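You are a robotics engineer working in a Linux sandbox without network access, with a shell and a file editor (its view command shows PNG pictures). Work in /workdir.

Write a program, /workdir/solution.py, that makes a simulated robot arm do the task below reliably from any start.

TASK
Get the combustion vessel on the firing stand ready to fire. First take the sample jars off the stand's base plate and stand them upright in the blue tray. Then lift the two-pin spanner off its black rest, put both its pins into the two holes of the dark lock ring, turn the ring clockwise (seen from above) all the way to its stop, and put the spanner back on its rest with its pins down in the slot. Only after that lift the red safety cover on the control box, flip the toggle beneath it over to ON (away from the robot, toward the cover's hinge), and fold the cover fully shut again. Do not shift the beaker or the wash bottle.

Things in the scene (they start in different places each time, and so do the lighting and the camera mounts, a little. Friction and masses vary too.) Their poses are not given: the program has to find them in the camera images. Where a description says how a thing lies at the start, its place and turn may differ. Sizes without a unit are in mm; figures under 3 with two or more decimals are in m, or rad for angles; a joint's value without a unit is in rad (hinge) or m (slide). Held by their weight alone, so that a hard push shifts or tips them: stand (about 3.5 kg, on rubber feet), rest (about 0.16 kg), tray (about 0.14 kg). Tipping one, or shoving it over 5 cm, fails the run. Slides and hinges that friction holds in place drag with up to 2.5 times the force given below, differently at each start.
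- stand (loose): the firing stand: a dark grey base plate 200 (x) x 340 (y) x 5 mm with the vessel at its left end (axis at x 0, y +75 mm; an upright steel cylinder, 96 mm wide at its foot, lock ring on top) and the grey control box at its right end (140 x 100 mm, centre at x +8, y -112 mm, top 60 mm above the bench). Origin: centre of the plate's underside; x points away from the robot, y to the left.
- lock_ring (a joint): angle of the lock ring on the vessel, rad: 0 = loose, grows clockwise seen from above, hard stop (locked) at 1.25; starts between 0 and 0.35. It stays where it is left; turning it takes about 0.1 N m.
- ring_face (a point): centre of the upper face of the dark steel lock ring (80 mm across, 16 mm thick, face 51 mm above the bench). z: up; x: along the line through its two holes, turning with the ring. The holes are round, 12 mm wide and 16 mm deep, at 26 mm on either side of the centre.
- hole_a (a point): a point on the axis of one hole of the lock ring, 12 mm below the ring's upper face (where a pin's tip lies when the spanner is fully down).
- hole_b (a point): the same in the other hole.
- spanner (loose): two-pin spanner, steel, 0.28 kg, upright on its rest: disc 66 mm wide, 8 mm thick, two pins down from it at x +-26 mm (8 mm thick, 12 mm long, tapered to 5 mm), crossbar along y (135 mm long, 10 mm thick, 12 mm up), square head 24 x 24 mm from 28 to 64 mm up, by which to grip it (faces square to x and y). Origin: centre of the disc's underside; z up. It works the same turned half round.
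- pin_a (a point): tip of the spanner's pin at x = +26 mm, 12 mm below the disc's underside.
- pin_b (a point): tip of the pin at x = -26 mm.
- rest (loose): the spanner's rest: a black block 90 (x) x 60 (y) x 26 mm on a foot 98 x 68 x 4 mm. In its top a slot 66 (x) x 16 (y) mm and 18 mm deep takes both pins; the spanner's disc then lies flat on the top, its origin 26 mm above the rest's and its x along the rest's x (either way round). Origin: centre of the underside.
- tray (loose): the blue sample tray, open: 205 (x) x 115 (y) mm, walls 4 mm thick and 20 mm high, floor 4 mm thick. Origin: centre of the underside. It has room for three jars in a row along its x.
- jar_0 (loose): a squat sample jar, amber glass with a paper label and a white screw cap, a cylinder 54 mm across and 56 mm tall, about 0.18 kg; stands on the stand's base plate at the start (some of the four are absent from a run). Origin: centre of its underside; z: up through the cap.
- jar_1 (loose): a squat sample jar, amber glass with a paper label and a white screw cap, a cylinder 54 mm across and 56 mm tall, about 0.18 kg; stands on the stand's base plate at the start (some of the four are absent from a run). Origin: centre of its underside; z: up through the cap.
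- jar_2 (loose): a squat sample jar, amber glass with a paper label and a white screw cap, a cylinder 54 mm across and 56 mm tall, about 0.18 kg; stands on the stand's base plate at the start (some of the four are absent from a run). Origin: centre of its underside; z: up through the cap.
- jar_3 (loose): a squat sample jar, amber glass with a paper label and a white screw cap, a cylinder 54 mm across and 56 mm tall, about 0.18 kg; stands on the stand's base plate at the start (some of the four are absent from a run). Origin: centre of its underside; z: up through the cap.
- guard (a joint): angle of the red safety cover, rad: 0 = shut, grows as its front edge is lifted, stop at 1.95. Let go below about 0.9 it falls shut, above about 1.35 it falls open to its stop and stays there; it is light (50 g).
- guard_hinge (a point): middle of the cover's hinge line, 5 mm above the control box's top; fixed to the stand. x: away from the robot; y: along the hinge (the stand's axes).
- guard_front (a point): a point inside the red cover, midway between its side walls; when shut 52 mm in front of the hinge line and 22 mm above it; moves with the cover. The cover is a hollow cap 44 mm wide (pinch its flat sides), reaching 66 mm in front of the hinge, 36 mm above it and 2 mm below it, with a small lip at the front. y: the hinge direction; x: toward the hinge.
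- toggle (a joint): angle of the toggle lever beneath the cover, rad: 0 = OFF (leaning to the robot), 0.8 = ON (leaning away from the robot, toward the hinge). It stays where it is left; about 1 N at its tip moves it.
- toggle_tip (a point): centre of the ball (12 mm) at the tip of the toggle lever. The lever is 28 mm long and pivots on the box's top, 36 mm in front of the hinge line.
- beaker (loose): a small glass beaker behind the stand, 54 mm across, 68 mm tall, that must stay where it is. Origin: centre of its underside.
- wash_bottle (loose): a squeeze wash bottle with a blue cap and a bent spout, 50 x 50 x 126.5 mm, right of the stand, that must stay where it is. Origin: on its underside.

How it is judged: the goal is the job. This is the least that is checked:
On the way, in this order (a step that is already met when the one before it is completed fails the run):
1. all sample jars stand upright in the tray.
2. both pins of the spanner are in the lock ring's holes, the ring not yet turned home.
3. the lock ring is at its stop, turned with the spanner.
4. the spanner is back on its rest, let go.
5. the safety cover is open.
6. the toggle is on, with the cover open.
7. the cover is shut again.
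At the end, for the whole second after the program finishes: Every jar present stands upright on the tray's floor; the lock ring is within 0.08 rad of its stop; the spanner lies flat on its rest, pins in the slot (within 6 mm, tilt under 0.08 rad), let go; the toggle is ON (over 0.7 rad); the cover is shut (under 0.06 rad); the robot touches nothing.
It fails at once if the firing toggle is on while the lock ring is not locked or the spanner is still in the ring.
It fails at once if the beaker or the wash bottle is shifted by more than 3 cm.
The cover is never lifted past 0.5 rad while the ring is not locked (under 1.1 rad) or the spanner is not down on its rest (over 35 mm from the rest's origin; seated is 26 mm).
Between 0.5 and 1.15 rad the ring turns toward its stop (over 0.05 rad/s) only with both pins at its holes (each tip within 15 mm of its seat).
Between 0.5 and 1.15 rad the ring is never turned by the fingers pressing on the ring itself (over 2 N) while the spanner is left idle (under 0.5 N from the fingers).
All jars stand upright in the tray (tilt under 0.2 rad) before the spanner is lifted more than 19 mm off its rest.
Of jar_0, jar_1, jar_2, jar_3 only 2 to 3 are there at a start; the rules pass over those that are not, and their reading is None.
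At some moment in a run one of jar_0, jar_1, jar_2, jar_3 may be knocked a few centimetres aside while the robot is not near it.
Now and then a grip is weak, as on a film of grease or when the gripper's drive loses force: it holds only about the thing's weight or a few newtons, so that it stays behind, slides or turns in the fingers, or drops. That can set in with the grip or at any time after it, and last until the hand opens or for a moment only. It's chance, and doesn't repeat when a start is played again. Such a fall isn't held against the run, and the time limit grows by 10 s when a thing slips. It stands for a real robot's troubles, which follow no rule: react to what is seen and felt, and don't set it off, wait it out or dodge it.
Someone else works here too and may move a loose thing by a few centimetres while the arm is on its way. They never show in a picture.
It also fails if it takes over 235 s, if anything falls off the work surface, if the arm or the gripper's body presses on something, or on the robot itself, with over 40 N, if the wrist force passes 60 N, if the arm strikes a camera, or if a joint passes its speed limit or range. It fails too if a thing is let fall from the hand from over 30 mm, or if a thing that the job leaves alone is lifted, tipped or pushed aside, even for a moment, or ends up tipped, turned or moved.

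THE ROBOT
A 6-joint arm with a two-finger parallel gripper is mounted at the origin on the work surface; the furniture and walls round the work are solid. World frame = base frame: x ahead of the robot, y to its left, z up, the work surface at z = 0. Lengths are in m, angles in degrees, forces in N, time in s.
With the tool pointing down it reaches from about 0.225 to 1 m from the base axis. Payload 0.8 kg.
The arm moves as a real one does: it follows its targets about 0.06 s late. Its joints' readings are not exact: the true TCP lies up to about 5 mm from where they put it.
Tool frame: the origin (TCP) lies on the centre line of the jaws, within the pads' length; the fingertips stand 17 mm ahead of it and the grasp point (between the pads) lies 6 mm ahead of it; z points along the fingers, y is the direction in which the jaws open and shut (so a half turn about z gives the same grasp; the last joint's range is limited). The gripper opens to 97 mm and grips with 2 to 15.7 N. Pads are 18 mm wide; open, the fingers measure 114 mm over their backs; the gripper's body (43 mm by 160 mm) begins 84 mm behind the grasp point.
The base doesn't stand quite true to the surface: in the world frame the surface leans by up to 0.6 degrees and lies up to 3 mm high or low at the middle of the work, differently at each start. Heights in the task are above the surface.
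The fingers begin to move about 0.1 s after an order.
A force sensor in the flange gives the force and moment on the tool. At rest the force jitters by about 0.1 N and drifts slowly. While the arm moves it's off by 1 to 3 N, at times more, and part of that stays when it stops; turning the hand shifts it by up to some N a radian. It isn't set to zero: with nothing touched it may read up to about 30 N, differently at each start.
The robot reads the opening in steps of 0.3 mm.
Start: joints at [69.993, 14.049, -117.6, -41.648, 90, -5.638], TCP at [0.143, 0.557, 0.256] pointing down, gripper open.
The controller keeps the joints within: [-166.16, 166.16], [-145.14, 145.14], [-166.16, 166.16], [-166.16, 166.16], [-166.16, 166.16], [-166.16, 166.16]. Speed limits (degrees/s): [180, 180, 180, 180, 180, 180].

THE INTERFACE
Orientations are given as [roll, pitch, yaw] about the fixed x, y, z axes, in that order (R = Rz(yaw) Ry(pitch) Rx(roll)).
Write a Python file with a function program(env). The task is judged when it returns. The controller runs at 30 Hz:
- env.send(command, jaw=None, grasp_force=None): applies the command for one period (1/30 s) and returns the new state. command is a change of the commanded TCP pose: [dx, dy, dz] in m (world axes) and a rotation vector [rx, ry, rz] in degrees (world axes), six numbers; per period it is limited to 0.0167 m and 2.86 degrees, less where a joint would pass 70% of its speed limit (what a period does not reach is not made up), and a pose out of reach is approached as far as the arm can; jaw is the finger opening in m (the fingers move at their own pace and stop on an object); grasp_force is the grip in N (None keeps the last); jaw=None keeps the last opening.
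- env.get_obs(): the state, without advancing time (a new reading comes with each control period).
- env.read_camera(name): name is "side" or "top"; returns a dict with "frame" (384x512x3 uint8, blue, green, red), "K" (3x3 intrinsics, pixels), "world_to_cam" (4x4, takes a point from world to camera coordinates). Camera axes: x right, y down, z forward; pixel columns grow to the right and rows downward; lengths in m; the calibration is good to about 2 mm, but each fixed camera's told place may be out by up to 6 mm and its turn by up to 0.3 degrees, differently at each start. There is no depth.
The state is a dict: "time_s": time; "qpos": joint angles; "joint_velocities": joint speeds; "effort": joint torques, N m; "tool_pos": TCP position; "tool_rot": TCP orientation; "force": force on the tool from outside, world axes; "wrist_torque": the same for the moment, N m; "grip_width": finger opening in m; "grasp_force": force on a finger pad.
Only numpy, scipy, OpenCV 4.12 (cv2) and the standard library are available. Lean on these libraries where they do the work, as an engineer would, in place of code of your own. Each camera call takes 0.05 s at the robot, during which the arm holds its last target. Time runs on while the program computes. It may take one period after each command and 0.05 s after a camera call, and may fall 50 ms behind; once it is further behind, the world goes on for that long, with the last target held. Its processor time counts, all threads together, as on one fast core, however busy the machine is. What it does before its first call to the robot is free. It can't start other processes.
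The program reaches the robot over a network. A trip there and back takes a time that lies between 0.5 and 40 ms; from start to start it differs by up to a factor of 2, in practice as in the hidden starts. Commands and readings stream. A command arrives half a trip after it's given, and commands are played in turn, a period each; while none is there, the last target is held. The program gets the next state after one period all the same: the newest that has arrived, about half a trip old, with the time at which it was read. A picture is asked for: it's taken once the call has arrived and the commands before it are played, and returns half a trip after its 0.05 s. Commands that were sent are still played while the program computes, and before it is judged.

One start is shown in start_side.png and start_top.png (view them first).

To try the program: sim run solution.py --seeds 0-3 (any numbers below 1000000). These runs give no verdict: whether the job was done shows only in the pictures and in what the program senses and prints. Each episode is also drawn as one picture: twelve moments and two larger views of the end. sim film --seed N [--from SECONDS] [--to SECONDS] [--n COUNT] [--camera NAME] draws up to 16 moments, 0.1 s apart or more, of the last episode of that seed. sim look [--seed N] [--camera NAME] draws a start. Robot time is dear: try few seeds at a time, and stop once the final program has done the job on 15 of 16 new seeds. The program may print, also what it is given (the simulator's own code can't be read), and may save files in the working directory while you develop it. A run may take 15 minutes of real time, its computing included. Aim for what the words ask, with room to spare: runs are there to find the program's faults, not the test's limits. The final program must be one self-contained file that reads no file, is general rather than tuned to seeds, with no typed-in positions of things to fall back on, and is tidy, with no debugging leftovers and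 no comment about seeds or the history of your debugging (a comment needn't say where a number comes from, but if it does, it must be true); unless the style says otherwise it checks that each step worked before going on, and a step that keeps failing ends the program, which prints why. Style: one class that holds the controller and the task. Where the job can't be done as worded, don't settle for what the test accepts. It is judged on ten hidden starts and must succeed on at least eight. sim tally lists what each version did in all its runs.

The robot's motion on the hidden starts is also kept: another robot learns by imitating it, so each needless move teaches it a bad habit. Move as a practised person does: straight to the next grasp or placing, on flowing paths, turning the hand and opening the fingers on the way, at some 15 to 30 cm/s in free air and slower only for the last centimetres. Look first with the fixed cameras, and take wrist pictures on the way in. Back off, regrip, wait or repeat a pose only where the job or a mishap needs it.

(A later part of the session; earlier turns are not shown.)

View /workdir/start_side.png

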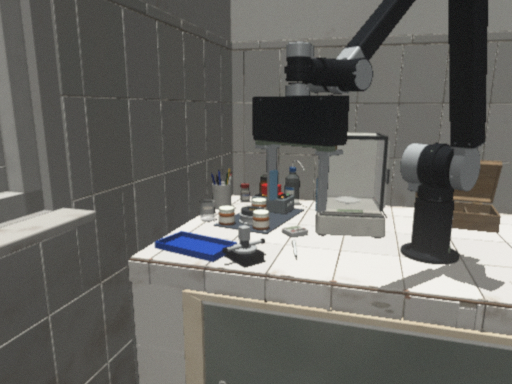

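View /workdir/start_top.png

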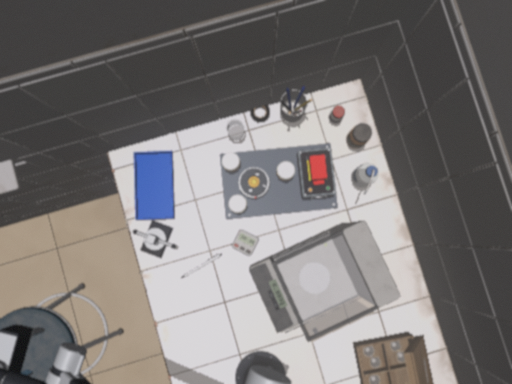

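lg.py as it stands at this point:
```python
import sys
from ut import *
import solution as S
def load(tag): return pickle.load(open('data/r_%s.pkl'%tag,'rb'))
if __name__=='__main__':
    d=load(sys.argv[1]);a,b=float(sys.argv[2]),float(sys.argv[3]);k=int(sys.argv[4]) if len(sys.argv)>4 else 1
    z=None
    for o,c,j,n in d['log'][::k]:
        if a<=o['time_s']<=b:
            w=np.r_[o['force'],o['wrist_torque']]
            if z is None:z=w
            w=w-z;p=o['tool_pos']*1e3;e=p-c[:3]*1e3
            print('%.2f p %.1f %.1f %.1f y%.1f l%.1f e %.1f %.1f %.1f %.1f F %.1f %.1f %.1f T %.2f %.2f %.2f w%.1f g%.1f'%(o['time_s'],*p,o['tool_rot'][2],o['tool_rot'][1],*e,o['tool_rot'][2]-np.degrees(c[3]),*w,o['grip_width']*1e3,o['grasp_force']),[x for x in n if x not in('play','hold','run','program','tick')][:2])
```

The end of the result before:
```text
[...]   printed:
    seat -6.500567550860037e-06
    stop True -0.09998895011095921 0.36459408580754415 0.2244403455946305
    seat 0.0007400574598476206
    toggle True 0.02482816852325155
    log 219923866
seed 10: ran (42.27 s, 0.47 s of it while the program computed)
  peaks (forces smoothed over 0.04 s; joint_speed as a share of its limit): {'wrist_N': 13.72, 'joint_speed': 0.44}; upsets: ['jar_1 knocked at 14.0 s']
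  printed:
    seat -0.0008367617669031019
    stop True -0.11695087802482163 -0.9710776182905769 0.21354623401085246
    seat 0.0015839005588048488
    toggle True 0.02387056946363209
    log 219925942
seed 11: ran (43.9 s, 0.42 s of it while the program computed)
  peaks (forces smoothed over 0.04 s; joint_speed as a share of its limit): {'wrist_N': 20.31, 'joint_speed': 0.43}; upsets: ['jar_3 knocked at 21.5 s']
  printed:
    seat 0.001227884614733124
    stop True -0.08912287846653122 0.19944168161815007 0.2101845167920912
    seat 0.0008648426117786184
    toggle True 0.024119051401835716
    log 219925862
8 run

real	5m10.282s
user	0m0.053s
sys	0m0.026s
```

```bash
cd /workdir; python3 lg.py 219925942 20 32 3 | grep -E "turn_ring|touch_down"| head -45; python3 rep.py 219822581 219823107 219822436 219822403 219907028 219923866 219925942 219925862 | grep -v sight; ls pics
cat > fin.py <<'E'
from lg import *
L=[]
for tag in sys.argv[1:]:
    d=load(tag);t,s=d['pics'][-2]['cam']['frame'],d['pics'][-1]['cam']['frame']
    im=np.vstack([cv2.resize(t[105:290,115:375],None,fx=1.85,fy=1.85,interpolation=cv2.INTER_CUBIC)[:,:480],cv2.resize(s[165:280,145:330],None,fx=2.6,fy=2.6,interpolation=cv2.INTER_CUBIC)[:,:480]]);cv2.putText(im,tag,(5,20),0,.6,(0,255,0),2);L.append(im)
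    P=[p for p in d['pics'] if 'jars' in p];p=P[-1]
    gaps=[(round(b[0]['time_s'],1),round(b[0]['time_s']-a[0]['time_s'],2)) for a,b in zip(d['log'],d['log'][1:]) if b[0]['time_s']-a[0]['time_s']>.17]
    print(tag,'ring %.2f'%p['ring'],(S.to_local(p['tray'],np.array(p['jars']))*1e3).round().tolist(),'stand moved',((p['stand']-P[0]['stand'])*1e3).round(1),'rest',((p['rest']-P[0]['rest'])*1e3).round(1),gaps)
cv2.imwrite('t.png',grid(L,4))
E
python3 fin.py 219822581 219823107 219822436 219822403 219907028 219923866 219925942 219925862
```

View /workdir/t.png

```text
22.77 p 589.0 64.3 132.1 y61.5 l-0.2 e 0.9 2.9 2.0 0.4 F 2.0 1.2 -3.2 T -0.27 0.21 -0.29 w24.2 g15.5 ['touch_down', 'seat_spanner']
22.88 p 590.1 60.7 132.5 y61.0 l-0.4 e 1.9 -0.2 9.9 -0.0 F 0.2 1.4 -1.4 T -0.21 0.24 -0.29 w24.2 g15.5 ['touch_down', 'seat_spanner']
22.98 p 590.5 60.7 125.7 y60.9 l-0.5 e 2.3 -0.1 10.9 -0.1 F 1.9 2.6 -1.6 T -0.17 0.21 -0.29 w24.2 g15.5 ['touch_down', 'seat_spanner']
23.07 p 588.5 60.6 116.0 y60.9 l-0.2 e 0.3 -0.3 4.4 -0.1 F 1.4 2.2 -2.3 T -0.16 0.27 -0.27 w24.2 g15.5 ['touch_down', 'seat_spanner']
23.18 p 588.4 60.5 112.0 y60.9 l-0.2 e 0.2 -0.3 2.9 -0.1 F 1.0 1.7 -2.5 T -0.16 0.24 -0.28 w24.2 g15.5 ['touch_down', 'seat_spanner']
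23.27 p 588.8 60.5 109.8 y60.9 l-0.2 e 0.6 -0.3 3.1 -0.1 F 1.0 1.7 -2.3 T -0.15 0.23 -0.28 w24.2 g15.5 ['touch_down', 'seat_spanner']
23.38 p 588.7 60.5 107.1 y60.9 l-0.2 e 0.5 -0.4 2.9 -0.1 F 0.5 1.9 -2.4 T -0.16 0.23 -0.28 w24.2 g15.5 ['touch_down', 'seat_spanner']
23.48 p 588.6 60.5 104.3 y60.9 l-0.1 e 0.4 -0.4 2.5 -0.1 F 0.4 1.6 -2.1 T -0.15 0.23 -0.29 w24.2 g15.5 ['touch_down', 'seat_spanner']
23.57 p 588.5 60.4 101.7 y60.9 l-0.1 e 0.3 -0.4 2.4 -0.1 F 1.3 1.9 -1.7 T -0.17 0.22 -0.28 w24.2 g15.5 ['touch_down', 'seat_spanner']
23.68 p 588.5 60.4 99.1 y60.9 l-0.1 e 0.3 -0.4 2.3 -0.1 F 1.4 2.1 -2.4 T -0.15 0.25 -0.28 w24.2 g15.5 ['touch_down', 'seat_spanner']
23.77 p 588.5 60.4 96.7 y60.9 l-0.1 e 0.3 -0.4 2.2 -0.1 F 1.1 2.2 -2.4 T -0.15 0.23 -0.28 w24.2 g15.5 ['touch_down', 'seat_spanner']
23.88 p 589.5 60.5 96.2 y60.9 l-0.3 e 0.6 -0.0 -1.5 0.0 F -0.2 1.6 7.8 T -0.08 0.59 -0.28 w23.9 g15.6 ['turn_ring', 'use_spanner']
23.98 p 588.4 60.4 96.2 y60.5 l-0.1 e -0.4 -0.0 -3.0 0.8 F 1.7 2.2 4.0 T -0.17 0.16 -0.28 w23.9 g15.5 ['turn_ring', 'use_spanner']
24.07 p 588.1 60.4 96.2 y58.4 l-0.0 e -0.8 -0.1 -3.0 2.0 F 1.1 1.2 5.7 T -0.14 0.30 -0.28 w23.9 g15.6 ['turn_ring', 'use_spanner']
24.18 p 588.2 61.0 96.3 y54.6 l-0.1 e -0.7 0.5 -2.9 2.7 F 5.5 5.1 3.8 T 0.34 -0.36 -0.21 w24.2 g15.7 ['turn_ring', 'use_spanner']
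24.27 p 588.2 61.2 96.3 y50.2 l-0.1 e -0.7 0.7 -2.9 2.8 F 6.8 3.8 4.5 T 0.29 -0.48 -0.27 w24.2 g15.7 ['turn_ring', 'use_spanner']
24.38 p 588.2 61.3 96.4 y45.7 l-0.1 e -0.6 0.8 -2.8 2.8 F 6.9 4.6 4.7 T 0.35 -0.55 -0.35 w24.2 g15.7 ['turn_ring', 'use_spanner']
24.48 p 588.3 61.4 96.4 y41.2 l-0.1 e -0.6 0.9 -2.8 2.8 F 7.4 5.4 4.5 T 0.40 -0.61 -0.44 w24.2 g15.7 ['turn_ring', 'use_spanner']
24.57 p 588.3 61.5 96.4 y36.7 l-0.1 e -0.5 1.0 -2.8 2.8 F 7.0 6.1 4.0 T 0.45 -0.50 -0.51 w24.2 g15.7 ['turn_ring', 'use_spanner']
24.68 p 588.4 61.6 96.5 y32.2 l-0.1 e -0.5 1.1 -2.7 2.8 F 8.2 5.6 4.8 T 0.50 -0.58 -0.59 w24.2 g15.7 ['turn_ring', 'use_spanner']
24.77 p 588.5 61.7 96.5 y27.7 l-0.1 e -0.4 1.2 -2.7 2.8 F 8.2 6.4 4.0 T 0.55 -0.51 -0.69 w24.2 g15.7 ['turn_ring', 'use_spanner']
24.88 p 588.5 61.7 96.6 y23.1 l-0.1 e -0.3 1.3 -2.6 2.8 F 9.3 6.0 3.8 T 0.61 -0.60 -0.75 w24.2 g15.7 ['turn_ring', 'use_spanner']
24.98 p 588.7 61.8 96.6 y18.6 l-0.1 e -0.2 1.3 -2.6 2.8 F 8.8 6.8 3.3 T 0.66 -0.53 -0.84 w24.2 g15.7 ['turn_ring', 'use_spanner']
25.07 p 588.7 61.9 96.7 y14.1 l-0.1 e -0.2 1.4 -2.6 2.8 F 8.9 7.0 1.8 T 0.72 -0.69 -0.93 w24.2 g15.7 ['turn_ring', 'use_spanner']
25.18 p 588.8 61.9 96.7 y9.6 l-0.1 e -0.1 1.4 -2.5 2.8 F 9.3 6.6 2.3 T 0.76 -0.74 -1.00 w24.2 g15.7 ['turn_ring', 'use_spanner']
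25.27 p 588.9 61.9 96.8 y5.1 l-0.1 e 0.1 1.4 -2.4 2.8 F 9.9 5.7 1.7 T 0.64 -0.61 -1.07 w24.2 g15.7 ['turn_ring', 'use_spanner']
25.38 p 589.0 61.9 96.9 y0.8 l-0.1 e 0.2 1.4 -2.3 2.3 F 10.2 6.0 1.1 T 0.60 -0.69 -1.17 w24.2 g15.7 ['turn_ring', 'use_spanner']
25.48 p 589.1 61.8 96.9 y-2.4 l-0.1 e 0.2 1.3 -2.3 1.4 F 10.2 4.7 2.5 T 0.49 -0.67 -1.22 w24.2 g15.7 ['turn_ring', 'use_spanner']
25.57 p 589.1 61.8 96.9 y-4.3 l-0.1 e 0.2 1.3 -2.3 1.2 F 10.9 4.7 1.5 T 0.44 -0.66 -1.24 w24.2 g15.7 ['turn_ring', 'use_spanner']
25.68 p 589.1 61.7 96.9 y-6.1 l-0.1 e 0.3 1.2 -2.3 1.3 F 10.3 4.8 1.8 T 0.40 -0.69 -1.28 w24.2 g15.7 ['turn_ring', 'use_spanner']
25.77 p 589.1 61.7 96.9 y-8.1 l-0.1 e 0.2 1.2 -2.3 1.3 F 10.6 4.2 2.1 T 0.39 -0.69 -1.31 w24.2 g15.7 ['turn_ring', 'use_spanner']
25.88 p 589.1 61.6 96.9 y-10.1 l-0.1 e 0.3 1.1 -2.3 1.3 F 11.1 4.2 1.8 T 0.34 -0.64 -1.34 w24.2 g15.7 ['turn_ring', 'use_spanner']
25.98 p 589.4 61.2 97.1 y-12.1 l-0.1 e 0.5 0.7 -2.1 1.3 F 12.0 2.6 1.1 T 0.10 -0.85 -1.26 w24.2 g15.8 ['turn_ring', 'use_spanner']
26.07 p 589.4 61.2 97.1 y-13.9 l-0.1 e -0.0 0.0 -0.0 0.7 F 9.2 3.6 3.8 T 0.07 -0.15 -1.03 w24.6 g16.3 ['turn_ring', 'use_spanner']
26.18 p 589.4 61.2 97.1 y-13.4 l-0.1 e 0.0 0.0 0.0 -2.0 F 7.1 2.5 1.7 T 0.10 0.20 -1.29 w24.2 g15.8 ['turn_ring', 'use_spanner']
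28.14 p 563.7 279.8 136.2 y87.9 l-0.1 e -0.1 -5.0 5.3 -2.4 F 0.8 -0.1 -2.5 T 0.11 0.01 0.05 w23.9 g15.7 ['touch_down', 'seat_spanner']
28.24 p 563.0 286.9 135.0 y90.9 l-0.1 e -0.6 -0.3 9.9 -0.5 F 0.7 1.1 -1.0 T 0.12 -0.02 0.08 w23.9 g15.7 ['touch_down', 'seat_spanner']
28.34 p 564.3 288.3 127.1 y91.4 l-0.2 e 0.8 1.1 13.2 0.0 F 0.8 -0.2 -2.7 T 0.01 -0.08 0.07 w23.9 g15.7 ['touch_down', 'seat_spanner']
28.44 p 565.8 289.1 114.1 y91.5 l-0.2 e 2.3 1.9 11.7 0.1 F 0.9 0.5 -2.4 T 0.04 -0.02 0.07 w23.9 g15.7 ['touch_down', 'seat_spanner']
28.54 p 566.2 289.3 101.0 y91.5 l-0.2 e 2.6 2.1 9.0 0.1 F 1.8 2.0 -2.5 T 0.04 -0.04 0.10 w23.9 g15.7 ['touch_down', 'seat_spanner']
28.64 p 564.3 288.6 90.1 y91.5 l-0.1 e 0.8 1.4 2.7 0.1 F 0.2 1.5 -3.7 T 0.03 -0.02 0.10 w23.9 g15.7 ['touch_down', 'seat_spanner']
28.74 p 563.7 288.4 86.4 y91.5 l-0.1 e 0.2 1.2 1.4 0.1 F 0.5 0.8 -2.7 T 0.04 -0.04 0.09 w23.9 g15.7 ['touch_down', 'seat_spanner']
28.84 p 564.2 288.6 85.3 y91.5 l-0.1 e 0.6 1.4 2.8 0.1 F 0.7 0.5 -2.2 T 0.05 -0.04 0.08 w23.9 g15.7 ['touch_down', 'seat_spanner']
28.94 p 564.3 288.8 83.4 y91.5 l-0.2 e 0.7 1.5 3.3 0.1 F -0.3 0.5 2.4 T -0.07 0.32 0.10 w23.9 g15.7 ['touch_down', 'seat_spanner']
29.61 p 567.0 288.4 89.1 y91.5 l-0.1 e -1.3 1.5 0.5 0.1 F 0.5 0.9 -2.9 T 0.05 -0.04 0.07 w23.9 g15.7 ['touch_down', 'seat_spanner']
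219822581
  pick 4.3 yaw 30 lean -0 [ 0.7 -0.6] z-1.1  place yaw 30 [ 0.8 -0.2] z-1.4 tray shift [ 0.3 -0.   2.1]
  pick 10.5 yaw -20 lean 0 [ 1.1 -1. ] z-1.0  place yaw -20 [-1.7 -1. ] z-1.0 tray shift [-0.6  0.1  0.6]
   pick_spanner lean -0 dy -0.1 F 0.1 w 23.9
   swing_cover lean 28 dy 0.5 F 1.6 w 44.3
   push_toggle lean 28 dy -0.3 F 2.0 w 11.1
   swing_cover lean 27 dy 2.5 F 3.1 w 44.3
  fixtures [59, 16]
219823107
  pick 3.5 yaw 100 lean -0 [0.1 0.7] z-1.0  place yaw 100 [0.2 2.1] z-0.2 tray shift [-0.5 -0.2  0.1]
  pick 9.0 yaw 40 lean -0 [0.7 0.3] z-0.9  place yaw 40 [ 1.6 -0.3] z-0.1 tray shift [-0.2  0.2 -7.8]
   pick_spanner lean -0 dy -0.0 F 0.1 w 23.9
   swing_cover lean 24 dy -0.9 F -1.3 w 44.3
   push_toggle lean 24 dy -0.4 F -1.7 w 11.1
   swing_cover lean 23 dy 0.4 F 3.0 w 44.3
  fixtures [23, 19]
219822436
  pick 3.9 yaw -0 lean -0 [-1.   0.5] z-0.5  place yaw 0 [-0.6 -0.8] z-0.4 tray shift [-0.1  0.3 -4.8]
  pick 8.4 yaw 10 lean 0 [-0.3 -0.3] z-1.0  place yaw 10 [ 0.  -1.3] z-0.0 tray shift [-0.3  0.3 -3.3]
  pick 13.9 yaw 10 lean 20 [-0.1 -0.7] z-0.9  place yaw 10 [12.4 33.6] z-0.9 tray shift [ 0.7  1.5 26.7]
   pick_spanner lean -0 dy 0.2 F -0.2 w 23.9
   swing_cover lean 16 dy 0.4 F 1.4 w 44.3
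   push_toggle lean 16 dy -0.8 F -0.3 w 11.1
   swing_cover lean 15 dy 1.1 F 0.5 w 44.3
  fixtures [57, 25]
219822403
  pick 3.9 yaw 60 lean -0 [-0.1  0.1] z-1.2  place yaw 60 [ 0.3 -0.6] z-1.4 tray shift [-0.1  0.5 -4.5]
  pick 8.8 yaw 0 lean -0 [ 0.3 -0.7] z-0.9  place yaw -0 [ 1.7 -0.4] z0.3 tray shift [-0.4 -0.1  1. ]
   pick_spanner lean -0 dy 0.4 F 0.2 w 23.9
   swing_cover lean 4 dy -1.0 F -4.3 w 44.3
   push_toggle lean 4 dy -2.0 F -2.3 w 11.1
   swing_cover lean 3 dy -0.5 F -4.5 w 44.3
  fixtures [40, 25]
219907028
  pick 3.8 yaw -0 lean -0 [-0.6  0.2] z-0.6  place yaw 0 [-0.1 -1.7] z-0.7 tray shift [ 0.2  0.3 -1.8]
  pick 9.5 yaw 20 lean -0 [ 0.1 -0. ] z-0.9  place yaw 20 [2.4 0.8] z-0.9 tray shift [ -2.6   4.  -59.6]
  pick 16.1 yaw -0 lean -0 [ 0.3 -0.8] z-0.9  place yaw -0 [ 1.8 -1.1] z-1.1 tray shift [ 0.6 -0.1 -0.4]
   pick_spanner lean 0 dy 0.0 F 0.0 w 23.9
   swing_cover lean 4 dy -0.7 F -2.9 w 44.3
   swing_cover lean 3 dy 0.9 F -0.9 w 44.3
   push_toggle lean 4 dy -1.6 F -3.5 w 11.1
   swing_cover lean 3 dy 0.4 F 1.1 w 44.3
  fixtures [69, 14]
219923866
  pick 4.0 yaw -10 lean -0 [-1.2  0.2] z-0.2  place yaw -10 [-1.4 -1.5] z-1.2 tray shift [ 0.  -0.2  0.4]
  pick 8.6 yaw 10 lean -0 [-0.1  0.3] z-1.0  place yaw 10 [ 0.2 -1.7] z-1.0 tray shift [ -0.9   0.1 -10.1]
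  pick 14.2 yaw 70 lean 20 [-0.5 -0.6] z-0.9  place yaw 0 [-0.7 -1.6] z-2.4 tray shift [ 0.8  0.1 10.5]
   pick_spanner lean -0 dy 0.3 F 0.5 w 24.2
   swing_cover lean 8 dy 0.1 F 1.6 w 44.3
   push_toggle lean 8 dy -0.2 F 0.2 w 11.1
   swing_cover lean 7 dy 1.9 F 3.0 w 44.3
  fixtures [10, 18]
219925942
  pick 3.5 yaw 90 lean -0 [-0.3  1.1] z-0.5  place yaw 90 [0.2 1.7] z0.7 tray shift [ 0.4  0.1 -0.8]
  pick 8.8 yaw 40 lean -0 [0.1 0.2] z-0.9  place yaw 40 [ 6.2 -1.3] z0.8 tray shift [-0.6 -0.  -1.3]
  pick 14.8 yaw 40 lean 12 [-0.2 -1. ] z-0.9  place yaw 20 [-0.3  0.1] z0.5 tray shift [-0.1  0.  -0.4]
   pick_spanner lean -0 dy 0.0 F -0.1 w 24.2
   swing_cover lean 20 dy -0.8 F -5.5 w 44.3
   push_toggle lean 20 dy -1.6 F -0.9 w 11.1
   swing_cover lean 19 dy -0.0 F -0.7 w 44.3
  fixtures [53, 19]
219925862
  pick 3.8 yaw -10 lean 12 [ 0.5 -0.2] z-0.9  place yaw -10 [ 1.3 -1.8] z-3.0 tray shift [-0.4 -0.1  0.3]
  pick 9.6 yaw 10 lean 20 [ 0.3 -0.7] z-0.8  place yaw 10 [ 2.1 -1.4] z-2.8 tray shift [-0.   0.   0.3]
  pick 16.4 yaw -10 lean -0 [ 0.2 -0.4] z-1.0  place yaw -10 [-0.5 -0.4] z-3.4 tray shift [-0.1 -0.2 -1.6]
   pick_spanner lean -0 dy -0.1 F 0.3 w 23.9
   swing_cover lean 16 dy 0.4 F 1.4 w 44.3
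   push_toggle lean 16 dy 0.0 F 2.5 w 11.1
   swing_cover lean 15 dy 2.0 F 1.8 w 43.9
  fixtures [67, 12]
film_17_0.png
film_18_0.png
film_22_0.png
film_22_1.png
film_22_2.png
film_22_3.png
film_30_10.png
film_30_11.png
film_30_4.png
film_30_5.png
film_30_6.png
film_30_7.png
film_30_8.png
film_30_9.png
look_1.png
look_2.png
part_0_0.png
219822581 ring 1.27 [[40.0, -2.0], [-44.0, 4.0]] stand moved [-0.2 -0.5  0.9] rest [-0.2  0.1 -2.8] []
219823107 ring 1.27 [[34.0, 1.0], [-47.0, 2.0]] stand moved [-0.  -0.8  1.7] rest [0.  0.7 2.7] []
219822436 ring 1.25 [[70.0, 24.0], [2.0, 9.0], [-59.0, -10.0]] stand moved [-0.1  0.2 -1.2] rest [-0.3  0.7 -7.4] []
219822403 ring 1.25 [[-2.0, -19.0], [-53.0, 3.0]] stand moved [-0.1 -0.1 -1.3] rest [  1.1   0.6 -14.4] []
219907028 ring 1.25 [[69.0, -9.0], [4.0, 7.0], [-57.0, 24.0]] stand moved [-0.1 -0.3  1.1] rest [  0.3   0.9 -14.2] []
219923866 ring 1.25 [[43.0, 11.0], [-10.0, 14.0], [-59.0, -10.0]] stand moved [-0.4 -0.4 -0.2] rest [ -0.4   0.7 -14.9] []
219925942 ring 1.26 [[67.0, -8.0], [9.0, 12.0], [-37.0, -19.0]] stand moved [ 0.  -0.6  2.9] rest [  3.6   0.7 -20. ] [(18.4, 0.18)]
219925862 ring 1.27 [[70.0, -11.0], [20.0, 14.0], [-39.0, -5.0]] stand moved [-0.2 -0.5  1.4] rest [ -0.7   0.7 -12.1] [(13.6, 0.2)]
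```

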